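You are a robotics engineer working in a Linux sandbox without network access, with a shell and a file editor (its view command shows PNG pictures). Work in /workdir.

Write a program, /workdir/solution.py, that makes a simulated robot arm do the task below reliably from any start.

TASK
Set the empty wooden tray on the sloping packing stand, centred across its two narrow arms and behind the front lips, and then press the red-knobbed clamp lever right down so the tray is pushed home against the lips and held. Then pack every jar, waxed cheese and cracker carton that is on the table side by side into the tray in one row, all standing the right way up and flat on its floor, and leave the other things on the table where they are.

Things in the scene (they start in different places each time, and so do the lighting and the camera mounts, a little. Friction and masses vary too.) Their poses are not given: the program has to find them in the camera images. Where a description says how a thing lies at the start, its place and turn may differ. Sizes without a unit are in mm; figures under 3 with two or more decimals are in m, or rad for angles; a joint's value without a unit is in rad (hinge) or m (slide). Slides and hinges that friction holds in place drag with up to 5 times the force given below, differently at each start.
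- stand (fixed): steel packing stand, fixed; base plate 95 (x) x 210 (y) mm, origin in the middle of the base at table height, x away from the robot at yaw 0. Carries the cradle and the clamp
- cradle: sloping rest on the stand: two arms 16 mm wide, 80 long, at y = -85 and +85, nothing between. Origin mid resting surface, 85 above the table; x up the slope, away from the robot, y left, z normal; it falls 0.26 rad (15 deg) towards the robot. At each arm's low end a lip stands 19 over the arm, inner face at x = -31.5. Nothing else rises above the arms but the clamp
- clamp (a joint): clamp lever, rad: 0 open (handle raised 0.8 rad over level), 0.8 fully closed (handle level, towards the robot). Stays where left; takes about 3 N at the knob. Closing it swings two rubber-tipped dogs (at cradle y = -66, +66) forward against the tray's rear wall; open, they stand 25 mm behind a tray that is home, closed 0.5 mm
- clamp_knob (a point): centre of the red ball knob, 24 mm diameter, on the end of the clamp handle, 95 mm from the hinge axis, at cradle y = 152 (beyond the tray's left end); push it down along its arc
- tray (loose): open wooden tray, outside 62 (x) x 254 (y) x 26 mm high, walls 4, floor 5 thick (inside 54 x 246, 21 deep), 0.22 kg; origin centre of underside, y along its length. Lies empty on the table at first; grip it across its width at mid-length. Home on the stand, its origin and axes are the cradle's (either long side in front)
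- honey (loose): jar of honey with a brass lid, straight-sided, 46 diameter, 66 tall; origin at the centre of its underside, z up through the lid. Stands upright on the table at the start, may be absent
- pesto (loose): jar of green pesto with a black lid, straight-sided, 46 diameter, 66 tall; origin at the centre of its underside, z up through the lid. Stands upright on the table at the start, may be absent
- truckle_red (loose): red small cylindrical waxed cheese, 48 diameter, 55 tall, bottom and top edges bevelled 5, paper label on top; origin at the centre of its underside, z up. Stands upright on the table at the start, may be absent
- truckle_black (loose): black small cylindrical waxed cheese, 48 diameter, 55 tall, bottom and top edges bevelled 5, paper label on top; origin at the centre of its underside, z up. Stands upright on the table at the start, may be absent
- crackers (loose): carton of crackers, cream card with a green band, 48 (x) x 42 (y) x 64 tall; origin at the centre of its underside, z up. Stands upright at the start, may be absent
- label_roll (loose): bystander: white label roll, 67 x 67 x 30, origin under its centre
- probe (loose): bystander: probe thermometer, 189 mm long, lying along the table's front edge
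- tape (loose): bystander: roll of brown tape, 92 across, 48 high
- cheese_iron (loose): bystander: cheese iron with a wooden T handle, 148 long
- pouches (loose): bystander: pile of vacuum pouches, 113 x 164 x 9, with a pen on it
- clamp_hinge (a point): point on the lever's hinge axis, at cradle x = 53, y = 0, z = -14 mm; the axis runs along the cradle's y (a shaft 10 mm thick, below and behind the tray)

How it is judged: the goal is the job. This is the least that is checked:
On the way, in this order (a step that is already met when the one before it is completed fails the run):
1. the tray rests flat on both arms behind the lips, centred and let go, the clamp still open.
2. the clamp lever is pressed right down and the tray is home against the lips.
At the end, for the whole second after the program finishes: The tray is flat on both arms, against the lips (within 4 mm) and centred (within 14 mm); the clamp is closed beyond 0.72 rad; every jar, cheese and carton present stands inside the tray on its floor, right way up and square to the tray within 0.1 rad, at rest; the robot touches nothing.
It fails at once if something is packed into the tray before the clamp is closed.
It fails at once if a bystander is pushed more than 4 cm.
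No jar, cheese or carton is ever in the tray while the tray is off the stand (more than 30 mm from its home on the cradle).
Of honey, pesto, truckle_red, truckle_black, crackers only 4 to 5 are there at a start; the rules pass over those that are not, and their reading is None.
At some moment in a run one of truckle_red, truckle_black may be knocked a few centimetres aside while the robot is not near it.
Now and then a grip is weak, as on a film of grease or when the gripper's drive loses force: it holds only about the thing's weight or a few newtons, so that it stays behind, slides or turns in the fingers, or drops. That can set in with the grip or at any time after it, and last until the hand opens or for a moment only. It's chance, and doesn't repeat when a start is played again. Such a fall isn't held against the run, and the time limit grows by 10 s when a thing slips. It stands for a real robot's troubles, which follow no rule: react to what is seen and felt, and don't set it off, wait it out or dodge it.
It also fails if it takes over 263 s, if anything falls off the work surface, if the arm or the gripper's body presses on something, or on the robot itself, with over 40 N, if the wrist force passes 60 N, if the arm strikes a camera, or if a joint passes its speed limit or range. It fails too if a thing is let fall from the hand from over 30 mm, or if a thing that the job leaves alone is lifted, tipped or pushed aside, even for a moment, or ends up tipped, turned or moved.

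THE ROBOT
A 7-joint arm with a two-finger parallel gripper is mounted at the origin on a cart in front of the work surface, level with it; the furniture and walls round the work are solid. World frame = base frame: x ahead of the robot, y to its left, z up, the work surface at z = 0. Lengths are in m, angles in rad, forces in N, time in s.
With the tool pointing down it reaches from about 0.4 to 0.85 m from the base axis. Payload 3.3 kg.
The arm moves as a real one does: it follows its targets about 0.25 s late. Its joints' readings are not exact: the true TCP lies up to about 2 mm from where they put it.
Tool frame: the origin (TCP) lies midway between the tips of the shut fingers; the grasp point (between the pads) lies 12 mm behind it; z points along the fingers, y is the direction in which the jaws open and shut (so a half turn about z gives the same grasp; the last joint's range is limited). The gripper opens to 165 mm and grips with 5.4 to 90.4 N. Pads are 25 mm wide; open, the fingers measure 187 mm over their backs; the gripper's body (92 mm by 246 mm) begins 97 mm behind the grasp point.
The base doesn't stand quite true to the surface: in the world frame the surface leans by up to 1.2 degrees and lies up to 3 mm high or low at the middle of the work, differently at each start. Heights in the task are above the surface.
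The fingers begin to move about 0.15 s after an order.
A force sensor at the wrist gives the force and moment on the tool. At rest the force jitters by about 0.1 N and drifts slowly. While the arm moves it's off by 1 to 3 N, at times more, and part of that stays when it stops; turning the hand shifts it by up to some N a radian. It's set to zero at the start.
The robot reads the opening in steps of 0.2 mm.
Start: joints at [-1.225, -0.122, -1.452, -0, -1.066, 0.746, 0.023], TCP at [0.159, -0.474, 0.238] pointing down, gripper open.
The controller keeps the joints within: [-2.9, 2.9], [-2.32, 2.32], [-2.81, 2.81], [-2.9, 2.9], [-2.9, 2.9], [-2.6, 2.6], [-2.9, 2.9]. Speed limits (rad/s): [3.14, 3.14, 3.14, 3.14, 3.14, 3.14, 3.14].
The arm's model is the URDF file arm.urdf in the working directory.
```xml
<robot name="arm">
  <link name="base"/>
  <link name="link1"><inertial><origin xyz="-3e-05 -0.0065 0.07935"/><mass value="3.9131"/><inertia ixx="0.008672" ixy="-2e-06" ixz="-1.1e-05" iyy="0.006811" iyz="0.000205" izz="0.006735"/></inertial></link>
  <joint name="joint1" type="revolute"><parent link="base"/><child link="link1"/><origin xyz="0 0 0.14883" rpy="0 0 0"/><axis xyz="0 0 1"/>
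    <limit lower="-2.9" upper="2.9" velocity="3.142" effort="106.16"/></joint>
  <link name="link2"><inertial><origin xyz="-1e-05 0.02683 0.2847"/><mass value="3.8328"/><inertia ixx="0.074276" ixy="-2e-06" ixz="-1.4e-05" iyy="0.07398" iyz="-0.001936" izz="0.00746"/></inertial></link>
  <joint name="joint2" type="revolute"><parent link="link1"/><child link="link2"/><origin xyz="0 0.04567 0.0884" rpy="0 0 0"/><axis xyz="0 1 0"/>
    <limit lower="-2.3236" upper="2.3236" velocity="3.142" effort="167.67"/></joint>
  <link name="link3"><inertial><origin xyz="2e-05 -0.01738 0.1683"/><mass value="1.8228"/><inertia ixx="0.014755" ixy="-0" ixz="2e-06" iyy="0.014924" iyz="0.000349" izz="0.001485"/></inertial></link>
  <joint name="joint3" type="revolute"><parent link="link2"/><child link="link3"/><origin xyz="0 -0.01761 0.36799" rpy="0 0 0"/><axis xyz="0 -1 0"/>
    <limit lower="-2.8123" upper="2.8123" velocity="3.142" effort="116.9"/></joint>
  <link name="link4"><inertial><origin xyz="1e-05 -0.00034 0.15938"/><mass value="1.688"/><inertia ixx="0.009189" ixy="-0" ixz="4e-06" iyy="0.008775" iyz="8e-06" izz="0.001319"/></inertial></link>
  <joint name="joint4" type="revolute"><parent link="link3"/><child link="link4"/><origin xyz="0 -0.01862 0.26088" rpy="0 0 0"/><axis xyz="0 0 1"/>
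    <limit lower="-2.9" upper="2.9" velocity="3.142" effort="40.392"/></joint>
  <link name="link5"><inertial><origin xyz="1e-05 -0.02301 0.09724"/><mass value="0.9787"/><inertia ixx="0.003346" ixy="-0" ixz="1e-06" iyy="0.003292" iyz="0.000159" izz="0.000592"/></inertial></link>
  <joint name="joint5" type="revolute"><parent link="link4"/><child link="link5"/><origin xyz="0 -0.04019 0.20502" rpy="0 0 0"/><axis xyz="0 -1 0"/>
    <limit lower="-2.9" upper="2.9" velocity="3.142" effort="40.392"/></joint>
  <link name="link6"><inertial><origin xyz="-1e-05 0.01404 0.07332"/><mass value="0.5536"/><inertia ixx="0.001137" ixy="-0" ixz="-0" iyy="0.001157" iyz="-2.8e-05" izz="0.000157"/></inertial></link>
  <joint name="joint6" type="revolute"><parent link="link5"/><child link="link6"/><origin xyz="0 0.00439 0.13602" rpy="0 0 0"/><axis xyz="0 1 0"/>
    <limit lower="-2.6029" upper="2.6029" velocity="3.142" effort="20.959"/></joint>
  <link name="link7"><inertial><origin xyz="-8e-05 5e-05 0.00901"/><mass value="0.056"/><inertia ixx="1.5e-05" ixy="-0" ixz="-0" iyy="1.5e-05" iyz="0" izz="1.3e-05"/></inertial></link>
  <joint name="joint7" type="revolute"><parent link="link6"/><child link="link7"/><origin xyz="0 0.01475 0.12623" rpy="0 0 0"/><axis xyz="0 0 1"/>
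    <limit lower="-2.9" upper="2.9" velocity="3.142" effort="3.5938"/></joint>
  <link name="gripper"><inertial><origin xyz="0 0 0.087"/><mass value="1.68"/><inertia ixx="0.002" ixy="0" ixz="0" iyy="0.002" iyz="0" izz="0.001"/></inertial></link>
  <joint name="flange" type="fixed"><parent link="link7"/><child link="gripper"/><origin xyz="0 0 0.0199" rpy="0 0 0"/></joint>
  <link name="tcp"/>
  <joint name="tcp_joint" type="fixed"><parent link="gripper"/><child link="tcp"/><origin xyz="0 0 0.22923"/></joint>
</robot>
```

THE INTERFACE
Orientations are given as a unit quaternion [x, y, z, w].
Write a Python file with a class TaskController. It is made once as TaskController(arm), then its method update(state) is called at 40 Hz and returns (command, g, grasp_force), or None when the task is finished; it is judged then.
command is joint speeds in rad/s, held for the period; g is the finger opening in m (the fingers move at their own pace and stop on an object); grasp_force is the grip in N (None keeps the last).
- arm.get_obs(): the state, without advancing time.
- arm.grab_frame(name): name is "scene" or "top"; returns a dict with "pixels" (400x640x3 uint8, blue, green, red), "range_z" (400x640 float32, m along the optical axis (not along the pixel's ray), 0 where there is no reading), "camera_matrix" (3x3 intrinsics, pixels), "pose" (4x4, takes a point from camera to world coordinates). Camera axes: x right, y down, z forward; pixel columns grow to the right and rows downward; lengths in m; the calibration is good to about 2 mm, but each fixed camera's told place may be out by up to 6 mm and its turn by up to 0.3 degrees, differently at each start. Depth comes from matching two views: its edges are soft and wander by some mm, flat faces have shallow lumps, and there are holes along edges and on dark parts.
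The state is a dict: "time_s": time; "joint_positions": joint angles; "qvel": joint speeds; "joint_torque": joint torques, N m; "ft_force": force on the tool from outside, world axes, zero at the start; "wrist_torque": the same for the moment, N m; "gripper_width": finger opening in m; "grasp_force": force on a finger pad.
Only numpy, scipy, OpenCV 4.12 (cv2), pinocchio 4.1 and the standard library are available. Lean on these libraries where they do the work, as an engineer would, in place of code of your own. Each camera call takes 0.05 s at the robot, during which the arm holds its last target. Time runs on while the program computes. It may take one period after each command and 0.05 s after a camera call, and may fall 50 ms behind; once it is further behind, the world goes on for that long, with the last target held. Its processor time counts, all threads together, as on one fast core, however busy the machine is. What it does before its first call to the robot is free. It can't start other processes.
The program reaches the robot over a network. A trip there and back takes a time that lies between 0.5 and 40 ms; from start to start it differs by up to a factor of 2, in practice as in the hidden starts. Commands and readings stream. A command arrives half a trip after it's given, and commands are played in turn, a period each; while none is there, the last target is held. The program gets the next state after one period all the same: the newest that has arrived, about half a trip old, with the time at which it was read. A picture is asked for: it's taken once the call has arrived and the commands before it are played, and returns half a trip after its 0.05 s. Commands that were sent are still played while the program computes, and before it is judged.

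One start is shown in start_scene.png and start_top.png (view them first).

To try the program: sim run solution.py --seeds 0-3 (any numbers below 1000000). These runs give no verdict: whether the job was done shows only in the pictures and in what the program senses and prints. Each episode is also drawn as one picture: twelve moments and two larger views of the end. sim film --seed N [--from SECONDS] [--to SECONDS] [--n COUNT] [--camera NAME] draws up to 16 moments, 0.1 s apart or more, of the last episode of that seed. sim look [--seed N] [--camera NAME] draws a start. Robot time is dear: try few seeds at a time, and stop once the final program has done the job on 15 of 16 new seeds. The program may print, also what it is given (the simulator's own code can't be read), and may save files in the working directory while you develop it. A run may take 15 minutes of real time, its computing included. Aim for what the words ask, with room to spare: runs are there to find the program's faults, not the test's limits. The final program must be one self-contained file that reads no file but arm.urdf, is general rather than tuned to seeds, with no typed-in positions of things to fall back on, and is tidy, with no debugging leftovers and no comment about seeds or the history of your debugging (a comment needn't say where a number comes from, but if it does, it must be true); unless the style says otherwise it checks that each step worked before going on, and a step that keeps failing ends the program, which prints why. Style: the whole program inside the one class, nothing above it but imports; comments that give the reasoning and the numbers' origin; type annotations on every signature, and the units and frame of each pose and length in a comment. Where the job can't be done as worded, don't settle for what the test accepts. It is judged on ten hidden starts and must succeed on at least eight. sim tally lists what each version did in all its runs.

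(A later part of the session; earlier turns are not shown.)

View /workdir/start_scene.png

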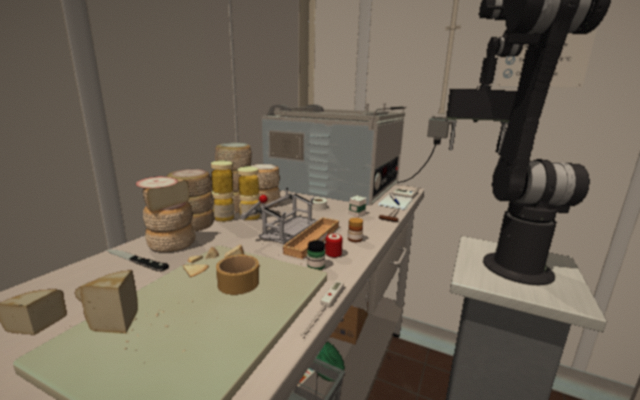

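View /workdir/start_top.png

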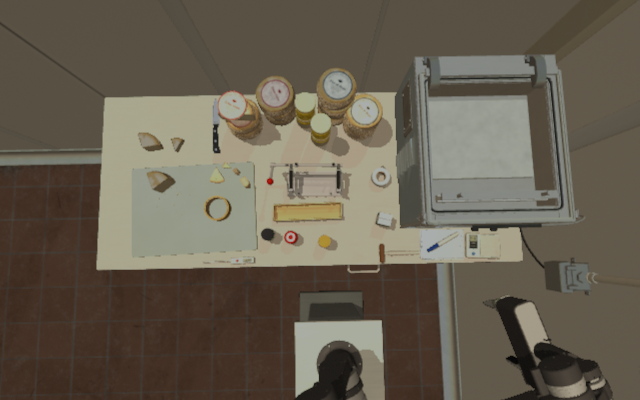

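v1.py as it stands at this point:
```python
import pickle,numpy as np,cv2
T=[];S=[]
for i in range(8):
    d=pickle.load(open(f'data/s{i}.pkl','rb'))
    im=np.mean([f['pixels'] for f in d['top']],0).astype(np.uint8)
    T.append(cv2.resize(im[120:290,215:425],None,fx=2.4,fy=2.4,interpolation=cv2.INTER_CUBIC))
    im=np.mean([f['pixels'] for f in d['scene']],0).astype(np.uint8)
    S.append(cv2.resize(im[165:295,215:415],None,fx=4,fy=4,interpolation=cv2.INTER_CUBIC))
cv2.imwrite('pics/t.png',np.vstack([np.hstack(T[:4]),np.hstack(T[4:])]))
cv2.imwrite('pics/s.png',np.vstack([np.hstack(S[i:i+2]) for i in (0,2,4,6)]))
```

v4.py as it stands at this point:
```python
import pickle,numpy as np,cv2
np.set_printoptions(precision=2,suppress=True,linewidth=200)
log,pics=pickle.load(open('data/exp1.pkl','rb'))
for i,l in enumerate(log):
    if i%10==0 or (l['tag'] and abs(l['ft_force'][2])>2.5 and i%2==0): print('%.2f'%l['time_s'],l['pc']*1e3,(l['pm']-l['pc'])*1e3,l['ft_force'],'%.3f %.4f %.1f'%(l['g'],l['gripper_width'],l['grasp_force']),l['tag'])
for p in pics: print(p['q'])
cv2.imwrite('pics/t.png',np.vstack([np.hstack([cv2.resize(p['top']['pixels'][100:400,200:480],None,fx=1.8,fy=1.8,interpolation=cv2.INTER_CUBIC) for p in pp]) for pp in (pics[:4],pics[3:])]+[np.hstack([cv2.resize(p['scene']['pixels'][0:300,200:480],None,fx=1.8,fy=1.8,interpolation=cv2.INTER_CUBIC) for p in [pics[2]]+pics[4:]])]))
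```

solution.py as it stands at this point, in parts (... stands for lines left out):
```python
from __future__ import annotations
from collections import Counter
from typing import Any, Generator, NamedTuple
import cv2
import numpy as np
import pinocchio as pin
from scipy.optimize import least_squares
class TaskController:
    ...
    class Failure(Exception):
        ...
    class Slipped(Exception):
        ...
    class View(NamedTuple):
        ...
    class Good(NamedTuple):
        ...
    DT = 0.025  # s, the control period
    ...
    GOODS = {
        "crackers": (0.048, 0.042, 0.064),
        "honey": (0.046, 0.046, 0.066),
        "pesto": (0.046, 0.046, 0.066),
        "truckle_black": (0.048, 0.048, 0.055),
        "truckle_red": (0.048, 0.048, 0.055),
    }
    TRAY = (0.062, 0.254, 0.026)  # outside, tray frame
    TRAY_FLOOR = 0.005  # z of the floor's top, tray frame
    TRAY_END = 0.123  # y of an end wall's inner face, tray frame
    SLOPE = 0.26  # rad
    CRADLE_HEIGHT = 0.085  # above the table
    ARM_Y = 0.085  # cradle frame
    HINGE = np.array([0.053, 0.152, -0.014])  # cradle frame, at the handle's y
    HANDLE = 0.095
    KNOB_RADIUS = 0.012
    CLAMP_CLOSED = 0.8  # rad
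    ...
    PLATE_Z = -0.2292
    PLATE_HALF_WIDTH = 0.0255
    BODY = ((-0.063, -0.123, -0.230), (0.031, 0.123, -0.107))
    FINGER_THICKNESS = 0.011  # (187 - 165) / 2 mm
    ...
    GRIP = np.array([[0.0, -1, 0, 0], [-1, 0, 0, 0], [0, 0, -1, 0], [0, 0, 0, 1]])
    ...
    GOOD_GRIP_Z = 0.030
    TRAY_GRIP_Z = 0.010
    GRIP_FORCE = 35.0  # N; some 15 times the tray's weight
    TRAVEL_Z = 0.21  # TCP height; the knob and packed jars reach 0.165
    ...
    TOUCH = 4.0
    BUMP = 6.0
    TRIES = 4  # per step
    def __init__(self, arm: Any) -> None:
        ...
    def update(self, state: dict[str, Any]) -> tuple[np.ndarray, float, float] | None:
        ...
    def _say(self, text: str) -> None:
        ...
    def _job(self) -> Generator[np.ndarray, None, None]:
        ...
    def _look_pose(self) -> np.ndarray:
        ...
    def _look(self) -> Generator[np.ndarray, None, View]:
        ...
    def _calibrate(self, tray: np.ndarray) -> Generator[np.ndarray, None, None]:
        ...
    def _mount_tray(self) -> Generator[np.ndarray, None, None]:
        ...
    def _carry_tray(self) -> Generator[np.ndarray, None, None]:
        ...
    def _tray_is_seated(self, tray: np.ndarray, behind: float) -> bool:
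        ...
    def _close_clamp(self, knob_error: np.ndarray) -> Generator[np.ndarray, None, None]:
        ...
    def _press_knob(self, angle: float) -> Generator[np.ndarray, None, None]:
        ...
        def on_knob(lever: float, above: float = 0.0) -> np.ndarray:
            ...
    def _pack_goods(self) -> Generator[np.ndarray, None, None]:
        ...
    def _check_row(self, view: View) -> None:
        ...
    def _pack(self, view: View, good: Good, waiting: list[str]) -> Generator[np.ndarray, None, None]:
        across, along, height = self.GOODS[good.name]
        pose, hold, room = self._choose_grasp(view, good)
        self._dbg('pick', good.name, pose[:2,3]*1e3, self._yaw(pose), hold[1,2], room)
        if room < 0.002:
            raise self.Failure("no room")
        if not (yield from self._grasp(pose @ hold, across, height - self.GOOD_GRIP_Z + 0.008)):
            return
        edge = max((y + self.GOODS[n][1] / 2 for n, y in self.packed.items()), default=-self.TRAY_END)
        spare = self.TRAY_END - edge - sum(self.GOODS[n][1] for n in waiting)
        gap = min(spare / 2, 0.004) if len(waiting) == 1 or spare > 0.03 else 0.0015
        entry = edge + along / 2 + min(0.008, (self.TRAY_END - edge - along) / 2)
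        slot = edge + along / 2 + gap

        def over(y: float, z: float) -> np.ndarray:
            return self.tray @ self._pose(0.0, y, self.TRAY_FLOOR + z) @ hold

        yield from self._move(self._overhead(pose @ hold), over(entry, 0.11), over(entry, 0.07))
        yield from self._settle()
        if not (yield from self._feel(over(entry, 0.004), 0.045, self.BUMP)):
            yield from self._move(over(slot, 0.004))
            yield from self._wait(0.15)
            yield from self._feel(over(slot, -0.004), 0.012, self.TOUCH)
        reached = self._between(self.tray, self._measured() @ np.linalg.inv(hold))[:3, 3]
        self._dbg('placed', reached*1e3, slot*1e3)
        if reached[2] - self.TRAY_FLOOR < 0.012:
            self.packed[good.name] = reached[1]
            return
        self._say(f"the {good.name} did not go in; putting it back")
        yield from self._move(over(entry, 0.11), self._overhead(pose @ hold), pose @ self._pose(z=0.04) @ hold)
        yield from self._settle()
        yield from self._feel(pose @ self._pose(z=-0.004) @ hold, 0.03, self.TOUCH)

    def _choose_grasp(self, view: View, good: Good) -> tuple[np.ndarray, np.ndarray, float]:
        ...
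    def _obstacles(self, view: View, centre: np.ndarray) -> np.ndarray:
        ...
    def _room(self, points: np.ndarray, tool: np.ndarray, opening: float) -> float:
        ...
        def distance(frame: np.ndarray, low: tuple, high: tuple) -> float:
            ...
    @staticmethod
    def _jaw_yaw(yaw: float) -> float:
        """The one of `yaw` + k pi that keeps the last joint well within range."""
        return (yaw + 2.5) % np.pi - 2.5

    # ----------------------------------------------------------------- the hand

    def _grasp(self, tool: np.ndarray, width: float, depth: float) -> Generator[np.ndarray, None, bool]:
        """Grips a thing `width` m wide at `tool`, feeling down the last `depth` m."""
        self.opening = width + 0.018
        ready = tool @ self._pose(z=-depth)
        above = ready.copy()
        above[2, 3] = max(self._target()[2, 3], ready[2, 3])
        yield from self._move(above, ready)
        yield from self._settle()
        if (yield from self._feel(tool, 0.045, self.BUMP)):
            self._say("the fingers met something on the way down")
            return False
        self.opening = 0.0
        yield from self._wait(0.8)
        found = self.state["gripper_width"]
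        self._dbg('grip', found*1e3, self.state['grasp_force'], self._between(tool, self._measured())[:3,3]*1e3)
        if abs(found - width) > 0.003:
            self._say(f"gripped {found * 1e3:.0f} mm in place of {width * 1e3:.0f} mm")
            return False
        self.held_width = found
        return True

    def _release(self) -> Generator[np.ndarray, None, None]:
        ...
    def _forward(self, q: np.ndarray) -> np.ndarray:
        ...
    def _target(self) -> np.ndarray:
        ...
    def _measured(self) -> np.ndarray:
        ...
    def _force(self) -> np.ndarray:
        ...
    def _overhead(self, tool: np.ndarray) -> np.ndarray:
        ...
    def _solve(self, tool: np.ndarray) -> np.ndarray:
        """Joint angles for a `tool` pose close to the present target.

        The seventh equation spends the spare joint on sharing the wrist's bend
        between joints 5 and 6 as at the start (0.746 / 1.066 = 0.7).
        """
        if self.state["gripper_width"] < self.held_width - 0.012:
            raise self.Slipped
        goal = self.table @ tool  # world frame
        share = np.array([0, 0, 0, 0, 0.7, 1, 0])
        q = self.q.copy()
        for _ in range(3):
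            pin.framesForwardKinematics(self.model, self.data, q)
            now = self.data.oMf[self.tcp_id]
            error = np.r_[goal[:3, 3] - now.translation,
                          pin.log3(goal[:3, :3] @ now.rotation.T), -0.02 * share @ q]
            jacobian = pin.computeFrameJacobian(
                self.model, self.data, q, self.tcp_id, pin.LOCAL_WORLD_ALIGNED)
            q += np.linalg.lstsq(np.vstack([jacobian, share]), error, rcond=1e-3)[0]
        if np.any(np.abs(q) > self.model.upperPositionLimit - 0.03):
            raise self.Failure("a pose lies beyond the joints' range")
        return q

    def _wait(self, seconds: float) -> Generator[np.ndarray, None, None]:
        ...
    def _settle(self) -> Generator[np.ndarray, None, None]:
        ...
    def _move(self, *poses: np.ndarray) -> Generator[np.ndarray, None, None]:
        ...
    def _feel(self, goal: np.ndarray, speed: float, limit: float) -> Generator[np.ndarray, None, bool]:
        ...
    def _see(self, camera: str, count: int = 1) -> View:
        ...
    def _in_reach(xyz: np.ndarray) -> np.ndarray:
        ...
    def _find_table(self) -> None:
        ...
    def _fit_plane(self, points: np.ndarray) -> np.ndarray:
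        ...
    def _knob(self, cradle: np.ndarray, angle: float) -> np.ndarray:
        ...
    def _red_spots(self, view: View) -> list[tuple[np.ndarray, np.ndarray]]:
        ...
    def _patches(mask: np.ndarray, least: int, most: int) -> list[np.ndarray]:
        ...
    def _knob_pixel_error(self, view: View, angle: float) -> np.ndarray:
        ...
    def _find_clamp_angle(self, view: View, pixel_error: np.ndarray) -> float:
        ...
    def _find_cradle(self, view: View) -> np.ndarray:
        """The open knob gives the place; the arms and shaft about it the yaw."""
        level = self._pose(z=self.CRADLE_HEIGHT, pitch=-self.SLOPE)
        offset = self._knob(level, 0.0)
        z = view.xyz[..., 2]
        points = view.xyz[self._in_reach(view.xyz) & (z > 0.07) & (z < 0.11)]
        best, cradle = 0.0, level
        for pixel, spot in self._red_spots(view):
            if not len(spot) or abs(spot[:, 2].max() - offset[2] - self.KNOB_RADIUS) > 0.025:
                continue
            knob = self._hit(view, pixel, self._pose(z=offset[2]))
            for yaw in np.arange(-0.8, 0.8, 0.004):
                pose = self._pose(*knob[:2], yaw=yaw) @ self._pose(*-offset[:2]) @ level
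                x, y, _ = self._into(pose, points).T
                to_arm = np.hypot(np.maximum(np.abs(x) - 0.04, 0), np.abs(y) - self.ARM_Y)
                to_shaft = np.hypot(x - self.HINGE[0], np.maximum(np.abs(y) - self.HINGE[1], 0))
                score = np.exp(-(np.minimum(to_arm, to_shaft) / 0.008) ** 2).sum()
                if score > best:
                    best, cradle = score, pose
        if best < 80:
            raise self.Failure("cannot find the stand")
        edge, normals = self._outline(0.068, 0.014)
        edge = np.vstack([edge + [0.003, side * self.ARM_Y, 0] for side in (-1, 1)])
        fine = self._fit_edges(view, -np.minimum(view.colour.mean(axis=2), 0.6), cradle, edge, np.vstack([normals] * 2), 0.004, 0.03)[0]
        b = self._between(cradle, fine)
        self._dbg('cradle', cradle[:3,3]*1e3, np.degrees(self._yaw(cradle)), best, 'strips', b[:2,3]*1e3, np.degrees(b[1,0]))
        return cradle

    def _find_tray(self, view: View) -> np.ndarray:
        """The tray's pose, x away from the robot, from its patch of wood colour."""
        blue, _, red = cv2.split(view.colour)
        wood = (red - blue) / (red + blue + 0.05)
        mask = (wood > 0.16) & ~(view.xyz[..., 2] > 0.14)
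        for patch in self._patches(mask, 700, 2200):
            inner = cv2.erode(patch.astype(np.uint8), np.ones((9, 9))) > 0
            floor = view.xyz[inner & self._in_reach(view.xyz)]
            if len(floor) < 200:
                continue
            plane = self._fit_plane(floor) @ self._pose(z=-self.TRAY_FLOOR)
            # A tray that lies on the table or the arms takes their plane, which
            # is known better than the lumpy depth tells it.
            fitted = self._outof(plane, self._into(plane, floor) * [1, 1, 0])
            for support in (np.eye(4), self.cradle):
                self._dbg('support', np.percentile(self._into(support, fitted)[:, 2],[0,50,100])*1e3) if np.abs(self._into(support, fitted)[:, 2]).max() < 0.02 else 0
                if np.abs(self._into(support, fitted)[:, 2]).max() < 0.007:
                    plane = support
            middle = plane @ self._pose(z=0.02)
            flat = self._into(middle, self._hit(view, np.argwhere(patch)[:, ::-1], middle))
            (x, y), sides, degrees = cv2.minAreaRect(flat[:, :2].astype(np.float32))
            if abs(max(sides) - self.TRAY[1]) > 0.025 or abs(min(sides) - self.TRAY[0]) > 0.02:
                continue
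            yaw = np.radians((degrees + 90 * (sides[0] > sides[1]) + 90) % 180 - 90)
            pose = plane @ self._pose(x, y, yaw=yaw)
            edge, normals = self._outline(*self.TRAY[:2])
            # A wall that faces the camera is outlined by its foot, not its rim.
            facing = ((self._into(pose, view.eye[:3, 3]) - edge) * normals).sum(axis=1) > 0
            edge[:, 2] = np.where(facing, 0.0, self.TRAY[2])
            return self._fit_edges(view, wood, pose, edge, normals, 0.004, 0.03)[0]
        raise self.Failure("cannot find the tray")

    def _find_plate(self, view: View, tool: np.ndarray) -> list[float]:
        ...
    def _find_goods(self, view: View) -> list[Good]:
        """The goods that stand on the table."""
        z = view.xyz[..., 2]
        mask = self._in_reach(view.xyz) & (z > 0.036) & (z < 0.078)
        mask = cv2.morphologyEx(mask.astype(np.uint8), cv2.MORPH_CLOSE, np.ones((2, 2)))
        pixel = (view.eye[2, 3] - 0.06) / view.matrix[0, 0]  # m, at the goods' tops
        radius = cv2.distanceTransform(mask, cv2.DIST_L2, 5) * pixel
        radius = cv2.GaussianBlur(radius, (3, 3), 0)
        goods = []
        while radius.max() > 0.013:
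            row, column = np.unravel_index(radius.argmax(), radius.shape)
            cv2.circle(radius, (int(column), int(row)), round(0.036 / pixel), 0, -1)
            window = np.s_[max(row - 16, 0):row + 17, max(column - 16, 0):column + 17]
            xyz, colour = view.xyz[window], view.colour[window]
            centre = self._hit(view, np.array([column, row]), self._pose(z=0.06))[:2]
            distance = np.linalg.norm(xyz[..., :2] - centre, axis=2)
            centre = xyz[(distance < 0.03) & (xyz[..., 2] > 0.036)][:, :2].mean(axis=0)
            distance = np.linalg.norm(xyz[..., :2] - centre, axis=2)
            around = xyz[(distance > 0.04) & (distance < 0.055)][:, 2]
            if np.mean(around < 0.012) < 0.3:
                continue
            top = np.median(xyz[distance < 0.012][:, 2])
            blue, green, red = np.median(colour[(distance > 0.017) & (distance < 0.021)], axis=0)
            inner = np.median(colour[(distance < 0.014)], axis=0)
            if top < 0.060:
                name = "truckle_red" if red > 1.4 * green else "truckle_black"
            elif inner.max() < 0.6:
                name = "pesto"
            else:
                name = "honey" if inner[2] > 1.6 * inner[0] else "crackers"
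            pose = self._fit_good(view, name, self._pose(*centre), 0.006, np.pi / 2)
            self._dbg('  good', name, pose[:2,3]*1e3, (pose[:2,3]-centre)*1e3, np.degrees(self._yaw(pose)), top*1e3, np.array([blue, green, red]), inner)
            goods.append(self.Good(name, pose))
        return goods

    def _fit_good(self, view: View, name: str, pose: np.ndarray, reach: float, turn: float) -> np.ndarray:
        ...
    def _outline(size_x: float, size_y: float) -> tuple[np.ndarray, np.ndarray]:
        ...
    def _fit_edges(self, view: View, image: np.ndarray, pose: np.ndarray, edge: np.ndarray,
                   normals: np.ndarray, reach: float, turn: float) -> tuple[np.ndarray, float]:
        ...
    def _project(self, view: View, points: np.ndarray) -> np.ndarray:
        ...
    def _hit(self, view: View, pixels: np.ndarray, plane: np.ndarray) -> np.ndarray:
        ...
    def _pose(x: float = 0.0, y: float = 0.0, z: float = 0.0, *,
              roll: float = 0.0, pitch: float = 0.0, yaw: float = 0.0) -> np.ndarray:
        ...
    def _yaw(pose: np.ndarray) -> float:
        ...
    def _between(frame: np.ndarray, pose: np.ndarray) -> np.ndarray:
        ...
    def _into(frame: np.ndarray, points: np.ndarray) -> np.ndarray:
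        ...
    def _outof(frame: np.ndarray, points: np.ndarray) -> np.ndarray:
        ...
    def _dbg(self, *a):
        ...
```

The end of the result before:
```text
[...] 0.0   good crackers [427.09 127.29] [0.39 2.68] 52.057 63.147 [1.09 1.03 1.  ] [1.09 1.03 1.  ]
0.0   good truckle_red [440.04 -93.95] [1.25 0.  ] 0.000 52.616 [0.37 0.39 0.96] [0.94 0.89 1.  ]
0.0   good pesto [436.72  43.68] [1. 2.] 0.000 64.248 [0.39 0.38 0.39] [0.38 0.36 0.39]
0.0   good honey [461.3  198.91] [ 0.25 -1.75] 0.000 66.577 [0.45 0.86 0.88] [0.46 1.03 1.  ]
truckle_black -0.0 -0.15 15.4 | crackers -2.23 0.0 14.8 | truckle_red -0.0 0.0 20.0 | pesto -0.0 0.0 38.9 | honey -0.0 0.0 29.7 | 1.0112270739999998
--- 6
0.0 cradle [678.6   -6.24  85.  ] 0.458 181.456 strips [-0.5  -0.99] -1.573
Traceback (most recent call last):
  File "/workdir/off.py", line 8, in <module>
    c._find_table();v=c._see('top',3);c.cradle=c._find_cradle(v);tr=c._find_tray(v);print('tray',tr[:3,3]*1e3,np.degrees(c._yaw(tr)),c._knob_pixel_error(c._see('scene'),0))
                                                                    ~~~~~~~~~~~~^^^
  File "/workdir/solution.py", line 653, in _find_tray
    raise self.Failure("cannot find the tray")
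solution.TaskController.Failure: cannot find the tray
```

```bash
cd /workdir; sed -i 's/cv2.MORPH_CLOSE, np.ones((2, 2)))/cv2.MORPH_CLOSE, np.ones((3, 3)))/; s/np.vstack(\[normals\] \* 2), 0.004, 0.03)/np.vstack([normals] * 2), 0.006, 0.06)/' solution.py
cat > off2.py <<'E'
import pickle,numpy as np,time,sys,cv2
from solution import TaskController as TC
class Arm:
    def __init__(s,d): s.d=d;s.i=0
    def grab_frame(s,n): s.i+=1; return s.d[n][s.i%4]
class C(TC):
    def _fit_edges(s,view,image,pose,edge,*a):
        r=super()._fit_edges(view,image,pose,edge,*a); s.pts.append(s._project(view,s._outof(r[0] if isinstance(r,tuple) else r,edge))); return r
ims=[]
for i in range(8):
    c=C(Arm(pickle.load(open(f'data/s{i}.pkl','rb'))));c.pts=[]
    c._find_table();v=c._see('top',3);c.cradle=c._find_cradle(v);c._find_goods(v)
    try:c._find_tray(v)
    except Exception as e:print(e)
    b,g,r=cv2.split(v.colour);w=(r-b)/(r+b+.05)
    if i in(6,0):print(w[185:215,330].round(2), v.xyz[185:215,330,2].round(3))
    u0,v0=(c._project(v,np.array([.76,.3,.06]))).astype(int)
    im=cv2.resize(np.clip(v.colour[v0:v0+110,u0:u0+142]*170,0,255).astype(np.uint8),None,fx=7,fy=7,interpolation=cv2.INTER_CUBIC)
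    for p in np.vstack(c.pts): cv2.circle(im,tuple(((p-[u0,v0])*7+3).round().astype(int).tolist()),1,(255,255,0),-1)
    ims.append(im)
cv2.imwrite('pics/t.png',np.vstack([np.hstack(ims[0:2]),np.hstack([ims[5],ims[6]])]))
E
python3 off2.py | cut -c1-230
```

View /workdir/pics/t.png

```text
0.0 cradle [668.04  71.46  85.  ] -5.730 180.975 strips [ 5.  -1.5] -0.292
0.0   good pesto [473.82 246.18] [ 0.75 -1.75] 0.000 64.661 [0.28 0.28 0.26] [0.29 0.27 0.27]
0.0   good truckle_red [464.97  72.19] [3.75 1.75] 0.000 55.513 [0.43 0.46 1.  ] [0.94 1.   1.16]
0.0   good crackers [ 508.88 -155.54] [ 1.55 -0.09] -73.125 63.552 [1.15 1.2  1.18] [1.15 1.2  1.18]
0.0   good truckle_black [476.8  -36.93] [ 0.25 -0.25] 0.000 55.770 [0.33 0.33 0.34] [1.04 1.09 1.08]
0.0   good honey [473.23 146.66] [3.5 0.5] 0.000 63.070 [0.49 0.96 1.14] [0.49 1.05 1.22]
0.0 support [-3.27 -2.2  -1.2 ]
[-0.03 -0.03 -0.03 -0.03 -0.03 -0.03 -0.03  0.   -0.    0.    0.    0.   -0.    0.07  0.2   0.26  0.25  0.25  0.25  0.25  0.24  0.24  0.24  0.24  0.24  0.24  0.25  0.24  0.24  0.18] [ 0.01  0.01  0.01  0.    0.01  0.01  0.01  0.  
0.0 cradle [688.05  57.96  85.  ] 7.105 180.146 strips [-0.75  0.99] -2.011
0.0   good crackers [451.72 167.51] [ 3.89 -0.23] -25.313 61.213 [1.12 1.11 1.09] [1.14 1.13 1.12]
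0.0   good honey [507.57 250.52] [ 1. -1.] 0.000 66.457 [0.36 0.72 0.91] [0.37 0.83 1.04]
0.0   good truckle_black [459.21  77.8 ] [0.75 1.75] 0.000 55.266 [0.36 0.36 0.36] [0.96 0.96 0.96]
0.0   good truckle_red [441.3  -23.88] [1.5 1.5] 0.000 53.966 [0.32 0.35 1.06] [0.95 0.96 1.12]
0.0   good pesto [ 482.76 -133.6 ] [2. 4.] 0.000 64.252 [0.22 0.23 0.21] [0.22 0.21 0.21]
0.0 support [-2.62 -1.51 -0.37]
0.0 cradle [668.85 102.28  85.  ] -2.979 174.004 strips [ 0.51 -1.74] -1.427
0.0   good crackers [465.75 -43.65] [1.95 2.35] -34.653 61.285 [1.09 1.09 1.07] [1.09 1.09 1.07]
0.0   good truckle_red [451.31 107.87] [2.5 2. ] 0.000 55.660 [0.3  0.32 0.94] [0.88 0.89 1.05]
0.0   good honey [450.4  203.04] [3.   2.25] 0.000 63.195 [0.46 0.85 0.92] [0.47 1.04 1.14]
0.0   good truckle_black [ 528.47 -133.68] [2.  0.5] 0.000 52.657 [0.28 0.28 0.27] [0.87 0.88 0.87]
0.0   good crackers [ 421.12 -691.55] [3.78 2.88] 27.648 77.088 [0.69 0.68 0.68] [0.69 0.68 0.67]
0.0 support [-2.77 -1.88 -0.98]
0.0 cradle [673.78  19.49  85.  ] 2.521 179.659 strips [-0.99 -1.75] -2.156
0.0   good truckle_red [429.06 107.98] [3.25 0.75] 0.000 55.428 [0.42 0.45 1.07] [0.94 1.   1.15]
0.0   good honey [ 496.81 -157.11] [0. 5.] 0.000 63.513 [0.4  0.85 1.02] [0.43 0.93 1.12]
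0.0   good truckle_black [433.3  -16.91] [1.   0.75] 0.000 53.746 [0.49 0.49 0.48] [1.   1.04 1.01]
0.0   good crackers [437.48 187.3 ] [ 1.47 -0.83] -82.040 62.814 [1.17 1.22 1.18] [1.17 1.22 1.18]
0.0   good pesto [501.68 235.33] [-0.25  0.75] 0.000 65.929 [0.4 0.4 0.4] [0.45 0.43 0.43]
0.0 support [-3.45 -2.62 -1.76]
0.0 cradle [668.2   23.34  85.  ] -3.438 180.538 strips [ 0.5  -1.24] -1.005
0.0   good crackers [ 504.62 -157.77] [ 1. -2.] -38.898 63.751 [1.16 1.02 1.  ] [1.16 1.02 1.  ]
0.0   good pesto [482.96 250.55] [ 3.5 -1. ] 0.000 64.104 [0.28 0.28 0.27] [0.27 0.25 0.27]
0.0   good truckle_black [441.45 -20.71] [3. 1.] 0.000 54.311 [0.42 0.42 0.44] [0.94 0.84 0.82]
0.0   good honey [443.65  63.72] [0.5 0. ] 0.000 63.355 [0.44 0.93 0.98] [0.43 0.97 1.  ]
0.0   good truckle_red [468.78 174.24] [1.75 1.  ] 0.000 54.199 [0.32 0.33 0.97] [0.97 0.86 1.  ]
0.0   good pesto [ 404.41 -692.33] [1.25 6.5 ] 0.000 72.564 [0.41 0.42 0.44] [0.41 0.42 0.44]
0.0 support [-3.43 -0.79  1.8 ]
0.0 cradle [667.66  43.81  85.  ] -1.146 183.710 strips [1.75 1.25] -1.297
0.0   good truckle_black [ 509.84 -147.98] [2.75 0.  ] 0.000 54.280 [0.29 0.28 0.3 ] [0.95 0.88 0.85]
0.0   good crackers [426.85 127.37] [-0.25  2.5 ] 52.483 63.310 [1.1  1.03 1.  ] [1.09 1.03 1.  ]
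0.0   good truckle_red [440.04 -93.95] [1.25 0.  ] 0.000 52.616 [0.37 0.39 0.96] [0.94 0.89 1.  ]
0.0   good pesto [436.72  43.68] [1. 2.] 0.000 64.248 [0.39 0.38 0.39] [0.38 0.36 0.39]
0.0   good honey [461.1  198.97] [-0.25 -2.  ] 0.000 66.577 [0.44 0.86 0.88] [0.46 1.03 1.  ]
0.0   good pesto [ 409.46 -692.43] [-0.25  4.5 ] 0.000 76.536 [0.36 0.36 0.39] [0.36 0.36 0.39]
0.0 support [-1.64 -1.36 -1.05]
0.0 cradle [678.6   -6.24  85.  ] 0.458 181.456 strips [-0.5  -0.99] -1.573
0.0   good crackers [437.9  -21.26] [ 2.27 -0.51] 87.665 62.642 [1.04 1.04 1.  ] [1.05 1.04 1.  ]
0.0   good truckle_red [490.32 202.38] [0.75 0.5 ] 0.000 57.262 [0.38 0.41 0.96] [0.9  0.9  1.01]
0.0   good honey [490.67  80.69] [-0.25  1.75] 0.000 62.155 [0.52 0.87 0.95] [0.52 0.98 1.01]
0.0   good truckle_black [ 483.64 -103.72] [1.5 0. ] 0.000 54.110 [0.41 0.4  0.41] [0.89 0.89 0.86]
cannot find the tray
[-0.   -0.    0.    0.04  0.11  0.2   0.19  0.17  0.16  0.16  0.17  0.19  0.2   0.18  0.16  0.15  0.16  0.17  0.16  0.12  0.08  0.03  0.01  0.   -0.   -0.   -0.    0.    0.    0.  ] [-0.   -0.   -0.    0.01  0.01  0.01  0.01  0.01
0.0 cradle [687.54  37.09  85.  ] -1.604 193.562 strips [-0.75  0.99] -1.427
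0.0   good honey [425.63 149.38] [3.75 0.  ] 0.000 65.247 [0.5  1.01 0.96] [0.5  1.09 1.04]
0.0   good pesto [529.95 244.43] [ 1.   -1.25] 0.000 64.453 [0.31 0.3  0.29] [0.32 0.31 0.31]
0.0   good truckle_black [ 511.07 -142.61] [2.25 1.  ] 0.000 54.425 [0.28 0.28 0.28] [0.99 0.92 0.86]
0.0   good crackers [486.58  54.38] [ 5.14 -2.67] -68.455 63.934 [1.21 1.11 1.04] [1.22 1.11 1.04]
0.0   good truckle_red [493.96 -40.25] [1.5 0. ] 0.000 52.526 [0.27 0.3  0.96] [1.01 0.94 1.04]
0.0   good pesto [ 416.81 -693.6 ] [-0.25  6.25] 0.000 73.434 [0.42 0.42 0.42] [0.42 0.42 0.42]
0.0 support [-1.94 -0.55  0.8 ]
```

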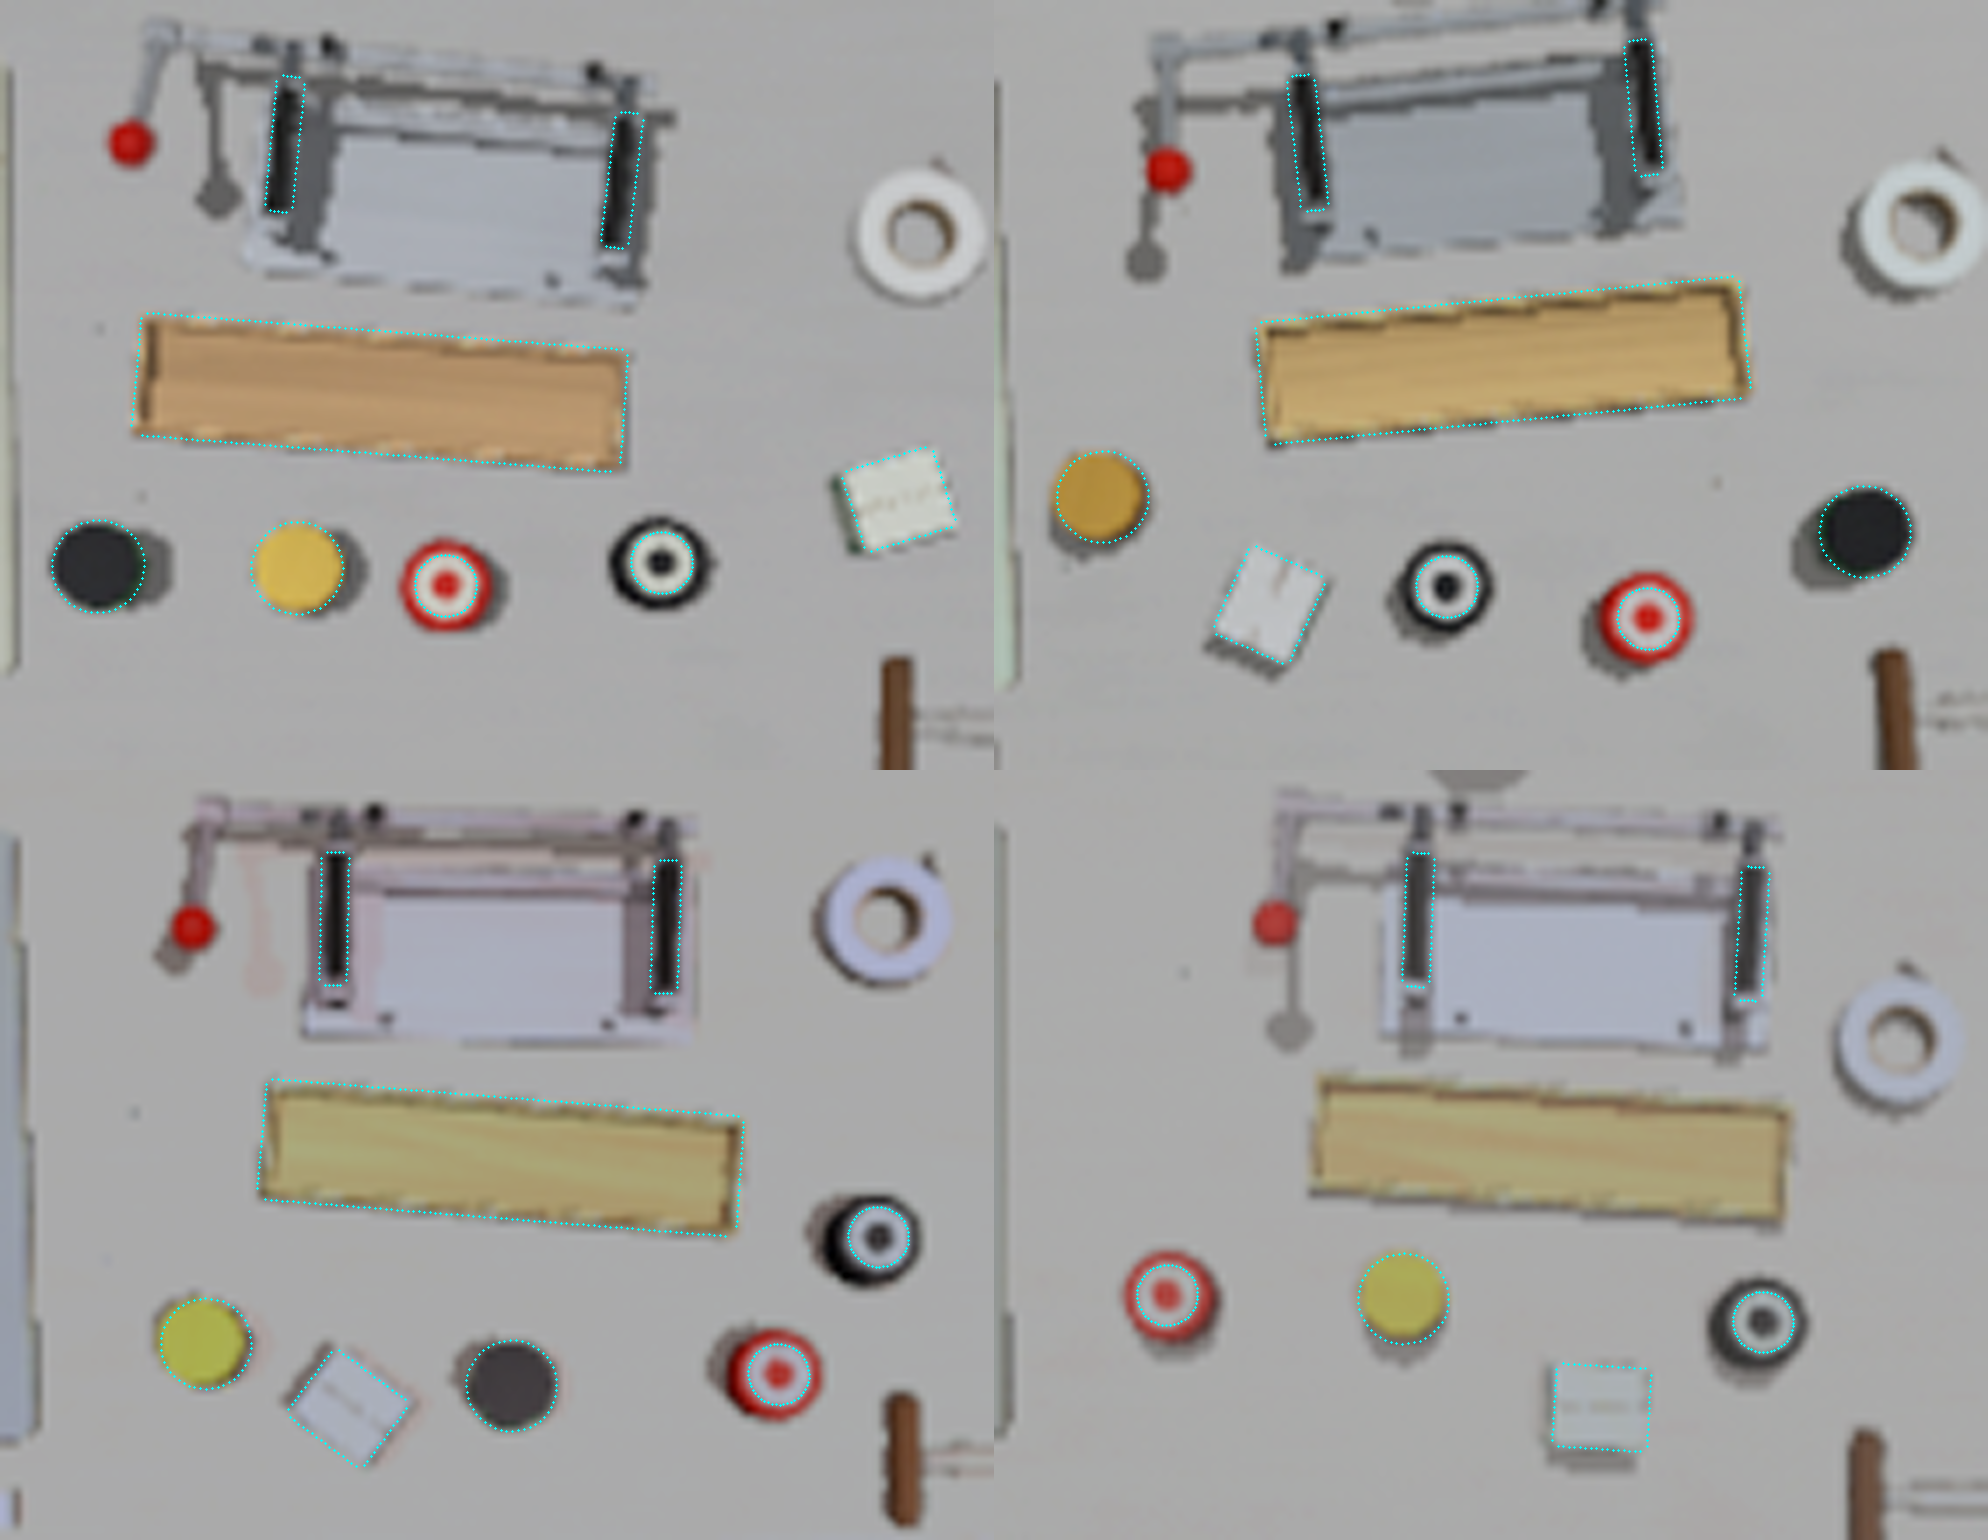

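```bash
cd /workdir; cat > ed.py <<'E'
def edit(*pairs, path='solution.py'):
    s=open(path).read()
    for a,b in pairs:
        assert s.count(a)==1,(s.count(a),a)
        s=s.replace(a,b)
    open(path,'w').write(s)
def span(a,b,new,path='solution.py'):
    s=open(path).read();i=s.index(a);j=s.index(b,i);open(path,'w').write(s[:i]+new+s[j:])
E
python3 - <<'E'
from ed import *
edit(("wood > 0.16","wood > 0.11"),("inner[2] > 1.6","inner[2] > 1.4"),
("np.degrees(b[1,0]))\n        return cradle","np.degrees(b[1,0]))\n        return fine"),
("0.006, 0.06)","0.008, 0.06)"),
("if np.mean(around < 0.012) < 0.3:","if np.mean(np.abs(around) < 0.012) < 0.3:"),
("""        if room < 0.002:
            raise self.Failure("no room")
""","""        if room < 0.004:
            pose, hold, room = self._choose_grasp(view, good._replace(name='honey'))
            if not (yield from self._grasp(pose @ hold, 0.064, 0.045, 0.025)):
                return
            spot = self._pose(*self._outof(self.cradle, np.array([-0.13, 0, 0]))[:2], yaw=0.0)
            yield from self._move(pose @ self._pose(z=0.09) @ hold, spot @ self._pose(z=0.09) @ hold, spot @ self._pose(z=0.025) @ hold)
            yield from self._settle()
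            yield from self._feel(spot @ self._pose(z=-0.004) @ hold, 0.03, self.TOUCH)
            return
"""),
("width: float, depth: float)","width: float, depth: float, slack: float = 0.003)"),
("abs(found - width) > 0.003","abs(found - width) > slack"),
('self.state["gripper_width"] < self.held_width - 0.012','self.held_width and self.state["gripper_width"] < 0.03'))
E
cat > hook.py <<'E'


_Base = TaskController
class TaskController(_Base):
    def __init__(s, arm):
        s._log=[]; s._frames=[]; outer=s
        class A:
            def grab_frame(_, n):
                f=arm.grab_frame(n); outer._frames.append((outer.state['time_s'],n,f)); return f
            def get_obs(_): return arm.get_obs()
        super().__init__(A())
    def _save(s):
        import pickle
        k='%05d'%(int(abs(s._frames[0][2]['pose'][0,3])*1e9)%100000); print('LOG',k)
        pickle.dump(dict(log=s._log,frames=s._frames,told=s.table_told,table=s.table,cradle=s.cradle,tray=s.tray),open('/workdir/data/r%s.pkl'%k,'wb'))
    def update(s, st):
        try: r=super().update(st)
        except Exception:
            s._save(); raise
        if r is None or (st['time_s']>258 and len(s._log)%200==0): s._save()
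        s._log.append(np.r_[st['time_s'],s._measured()[:3,3],s._target()[:3,3],st['ft_force'],st['gripper_width'],st['grasp_force'],s.opening,st['joint_positions'],st['wrist_torque']])
        return r
E
cat > go.sh <<'E'
#!/bin/bash
cd /workdir; cat solution.py hook.py $2 > dev.py; sim run dev.py --seeds $1
E
chmod +x go.sh; time ./go.sh 0-1
```

```text
seed 0: stopped at 113.03 s: the program stopped with an error, or used up its computing time (113.03 s, 0.97 s of it while the program computed)
  peaks (forces smoothed over 0.04 s; joint_speed as a share of its limit): {'wrist_N': 14.93, 'joint_speed': 0.62}
  printed:
    Traceback (most recent call last):
      File "/workdir/dev.py", line 826, in update
        if r is None or (st['time_s']>258 and len(s._log)%200==0): s._save()
                                                                   ~~~~~~~^^
      File "/workdir/dev.py", line 821, in _save
        pickle.dump(dict(log=s._log,frames=s._frames,told=s.table_told,table=s.table,cradle=s.cradle,tray=s.tray),open('/workdir/data/r%s.pkl'%k,'wb'))
        ~~~~~~~~~~~^^^^^^^^^^^^^^^^^^^^^^^^^^^^^^^^^^^^^^^^^^^^^^^^^^^^^^^^^^^^^^^^^^^^^^^^^^^^^^^^^^^^^^^^^^^^^^^^^^^^^^^^^^^^^^^^^^^^^^^^^^^^^^^^^^^^
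    OSError: [Errno 27] File too large
    0.0 cradle [667.69  71.62  85.  ] -5.730 186.938 strips [ 4.75 -1.5 ] -0.292
    0.0 support [-3.4  -2.36 -1.26]
    3.7 plate 1.008 -2.992 341
    6.2 plate -1.407 0.343 230
    6.2 calib [3.04 0.11 1.54] [-2.99 -1.54  0.34 -1.53]
    9.6 grip 61.805 35.000 [-0.14  0.03  0.62]
    13.7 tray down -0.823
    16.0 lips False -4.636
    19.4 support [-2.64 -2.37 -2.11]
    19.4 tray in cradle [-2.8  -0.06 -0.  ] 0.023
    25.7 pressed 0.862 [-10.     1.84  10.65] [-7.83 -0.06 -2.25]
    27.6 support [-2.56 -2.26 -1.97]
    27.6 clamp 0.755
    [ 27.6 s] the tray is not clamped home (lever at 0.76 rad)
    31.7 pressed 0.862 [-2.17 -0.54  8.96] [ 0.69 -0.41 -3.69]
    33.6 support [-2.94 -2.32 -1.68]
    33.6 clamp 0.765
    33.6 tray in cradle [-2.92  0.47 -0.  ] 0.023
    33.6   good pesto [473.58 246.16] [ 0.   -1.75] 0.000 65.362 [0.28 0.28 0.27] [0.28 0.27 0.27]
    33.6   good truckle_red [464.65  72.1 ] [4.   1.25] 0.000 55.272 [0.43 0.47 1.01] [0.92 0.97 1.16]
    33.6   good crackers [ 508.69 -155.7 ] [ 1.31 -1.17] -73.602 64.632 [1.16 1.2  1.18] [1.16 1.2  1.18]
    33.6   good truckle_black [476.87 -36.82] [ 1.75 -0.75] 0.000 56.823 [0.27 0.26 0.27] [0.95 1.   0.99]
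    33.6   good honey [473.33 146.71] [3.5  1.25] 0.000 62.367 [0.49 0.93 1.1 ] [0.49 1.05 1.22]
    33.6 pick crackers [ 508.69 -155.7 ] -1.285 -0.149 -0.038
    38.9 grip 46.060 30.973 [0.11 0.12 0.78]
    45.8   good crackers [548.76  82.14] [1.71 1.2 ] -79.227 63.618 [1.16 1.19 1.18] [1.16 1.2  1.18]
    45.8   good pesto [473.98 246.14] [ 0.25 -1.75] 0.000 64.583 [0.28 0.28 0.27] [0.28 0.27 0.27]
    45.8   good truckle_black [476.52 -36.83] [0.  0.5] 0.000 55.669 [0.34 0.35 0.35] [1.04 1.09 1.08]
    45.8   good honey [473.19 146.76] [3.75 1.25] 0.000 64.765 [0.49 0.91 1.06] [0.49 1.05 1.22]
    45.8   good truckle_red [464.86  72.25] [5. 0.] 0.000 53.085 [0.5  0.54 0.99] [0.89 0.95 1.16]
    45.8 pick crackers [548.76  82.14] -1.383 0.000 0.027
    50.3 grip 47.705 34.994 [ 0.08 -0.8   0.71]
    57.0 placed [   0.05 -100.27    3.2 ] -100.500
    59.5   good pesto [473.58 246.08] [ 0.75 -2.  ] 0.000 64.667 [0.28 0.3  0.27] [0.28 0.27 0.27]
    59.5   good truckle_red [400.42  82.11] [1.5  2.75] 0.000 55.909 [0.34 0.36 1.06] [0.95 1.   1.17]
    59.5   good honey [473.08 146.68] [3.25 2.  ] 0.000 63.434 [0.49 0.93 1.1 ] [0.49 1.05 1.22]
    59.5   good truckle_black [476.82 -36.81] [ 0.5  -0.75] 0.000 55.541 [0.29 0.29 0.28] [0.99 1.04 1.03]
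    59.5 row crackers -100.273 [   1.75 -102.27] -2.026
    59.5 pick honey [473.08 146.68] -0.150 0.000 0.015
    64.5 grip 45.355 35.000 [ 0.21 -0.16  0.72]
    70.6 placed [  0.61 -55.1    3.59] -54.773
    73.2   good pesto [473.55 246.17] [ 0.25 -2.  ] 0.000 65.394 [0.28 0.29 0.27] [0.29 0.27 0.27]
    73.2   good truckle_red [400.43  81.73] [2.25 3.  ] 0.000 54.775 [0.44 0.48 1.04] [0.94 0.99 1.16]
    73.2   good truckle_black [476.77 -36.85] [ 0.5 -0.5] 0.000 56.098 [0.34 0.33 0.34] [1.01 1.06 1.05]
    73.2 row crackers -100.273 [   1.75 -102.02] -1.534
    73.2 row honey -55.096 [ -2.5  -58.85] -2.818
    73.2 pick pesto [473.55 246.17] -0.000 0.000 0.036
    78.2 grip 45.355 35.000 [ 0.91 -0.48  0.74]
    84.4 placed [ 0.63 -7.86  3.74] -7.596
    87.0   good truckle_black [476.75 -36.82] [ 0.   -0.25] 0.000 55.626 [0.34 0.35 0.35] [1.03 1.09 1.07]
    87.0   good truckle_red [400.49  82.01] [1.25 2.5 ] 0.000 54.526 [0.33 0.36 1.06] [0.96 1.01 1.17]
    87.0 row crackers -100.273 [   1.75 -102.02] -1.688
    87.0 row honey -55.096 [ -2.5 -58.1] -2.854
    87.0 row pesto -7.859 [-2.   -6.36] -2.924
    87.0 pick truckle_black [476.75 -36.82] -0.900 0.000 0.018
    91.1 grip 47.235 35.000 [ 0.39 -0.17  0.72]
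    97.4 placed [ 0.47 40.7   3.14] 40.641
    99.9   good truckle_red [400.41  82.02] [0.75 3.25] 0.000 54.740 [0.33 0.36 1.02] [0.94 0.99 1.16]
    99.9 row crackers -100.273 [   1.75 -102.02] -2.642
    99.9 row honey -55.096 [ -2.5 -58.1] -2.712
    99.9 row pesto -7.859 [-2.25 -8.11] -3.330
    99.9 row truckle_black 40.698 [-2.75 39.95] -0.613
    99.9 pick truckle_red [400.41  82.02] -0.900 -0.149 0.018
    104.0 grip 47.235 35.000 [ 0.48 -0.37  0.75]
    110.3 placed [ 0.4  92.73  3.15] 92.698
    112.9 row crackers -100.273 [   1.75 -102.02] -1.456
    112.9 row honey -55.096 [ -2.5 -58.1] -2.986
    112.9 row pesto -7.859 [-2.5  -8.36] -3.289
    112.9 row truckle_black 40.698 [-3.  39.7] -1.135
    112.9 row truckle_red 92.727 [-3.   91.48] -0.916
    [112.9 s] done: packed crackers, honey, pesto, truckle_black, truckle_red
    LOG 19060
seed 1: ran (55.13 s, 0.59 s of it while the program computed)
  peaks (forces smoothed over 0.04 s; joint_speed as a share of its limit): {'wrist_N': 14.74, 'joint_speed': 0.57}
  printed:
    0.0 cradle [687.25  58.04  85.  ] 6.875 190.318 strips [-0.01  0.75] -1.719
    0.0 support [-2.03 -1.75 -1.48]
    3.9 plate 7.249 3.999 344
    6.4 plate -7.069 -6.819 279
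    6.4 calib [-3.04  6.44 -7.6 ] [ 4.    7.69 -6.82  7.48]
    9.6 grip 62.040 7.739 [-0.33  0.14  0.57]
    [ 10.2 s] the tray slipped from the fingers
    13.0 support [-2.16 -1.39 -0.61]
    13.0 tray in cradle [-127.81   -3.49  -53.94] -0.253
    [ 13.0 s] the tray is not seated on the stand
    17.8 grip 61.805 34.983 [-0.18  0.26  0.81]
    21.8 tray down -1.515
    23.7 lips True 0.176
    27.3 support [-3.55 -2.55 -1.58]
    27.3 tray in cradle [ 1.45 -0.73  0.  ] -0.056
    33.6 pressed 0.862 [-8.86 -1.38  8.58] [-5.69 -2.02 -3.18]
    35.5 support [-2.92 -1.81 -0.7 ]
    35.5 clamp 0.705
    [ 35.5 s] the tray is not clamped home (lever at 0.70 rad)
    39.7 pressed 0.862 [-2.32 -0.82 10.86] [ 0.31 -0.45 -3.77]
    41.6 support [-3.05 -1.92 -0.81]
    41.6 clamp 0.705
    [ 41.6 s] the tray is not clamped home (lever at 0.70 rad)
    45.7 pressed 0.862 [-2.63 -0.6  10.8 ] [ 0.34 -0.48 -3.77]
    47.5 support [-2.57 -1.97 -1.35]
    47.5 clamp 0.705
    [ 47.5 s] the tray is not clamped home (lever at 0.70 rad)
    51.7 pressed 0.862 [-2.56 -0.52 10.7 ] [ 0.34 -0.48 -3.77]
    53.5 support [-3.52 -2.32 -1.08]
    53.5 clamp 0.705
    [ 53.5 s] the tray is not clamped home (lever at 0.70 rad)
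    [ 53.5 s] giving up: could not clamp the tray home
    LOG 46381
seed 0 drawn, picture: /workdir/pics/film_11_0.png
seed 1 drawn, picture: /workdir/pics/film_11_1.png
2 run

real	5m41.857s
user	0m0.048s
sys	0m0.010s
```

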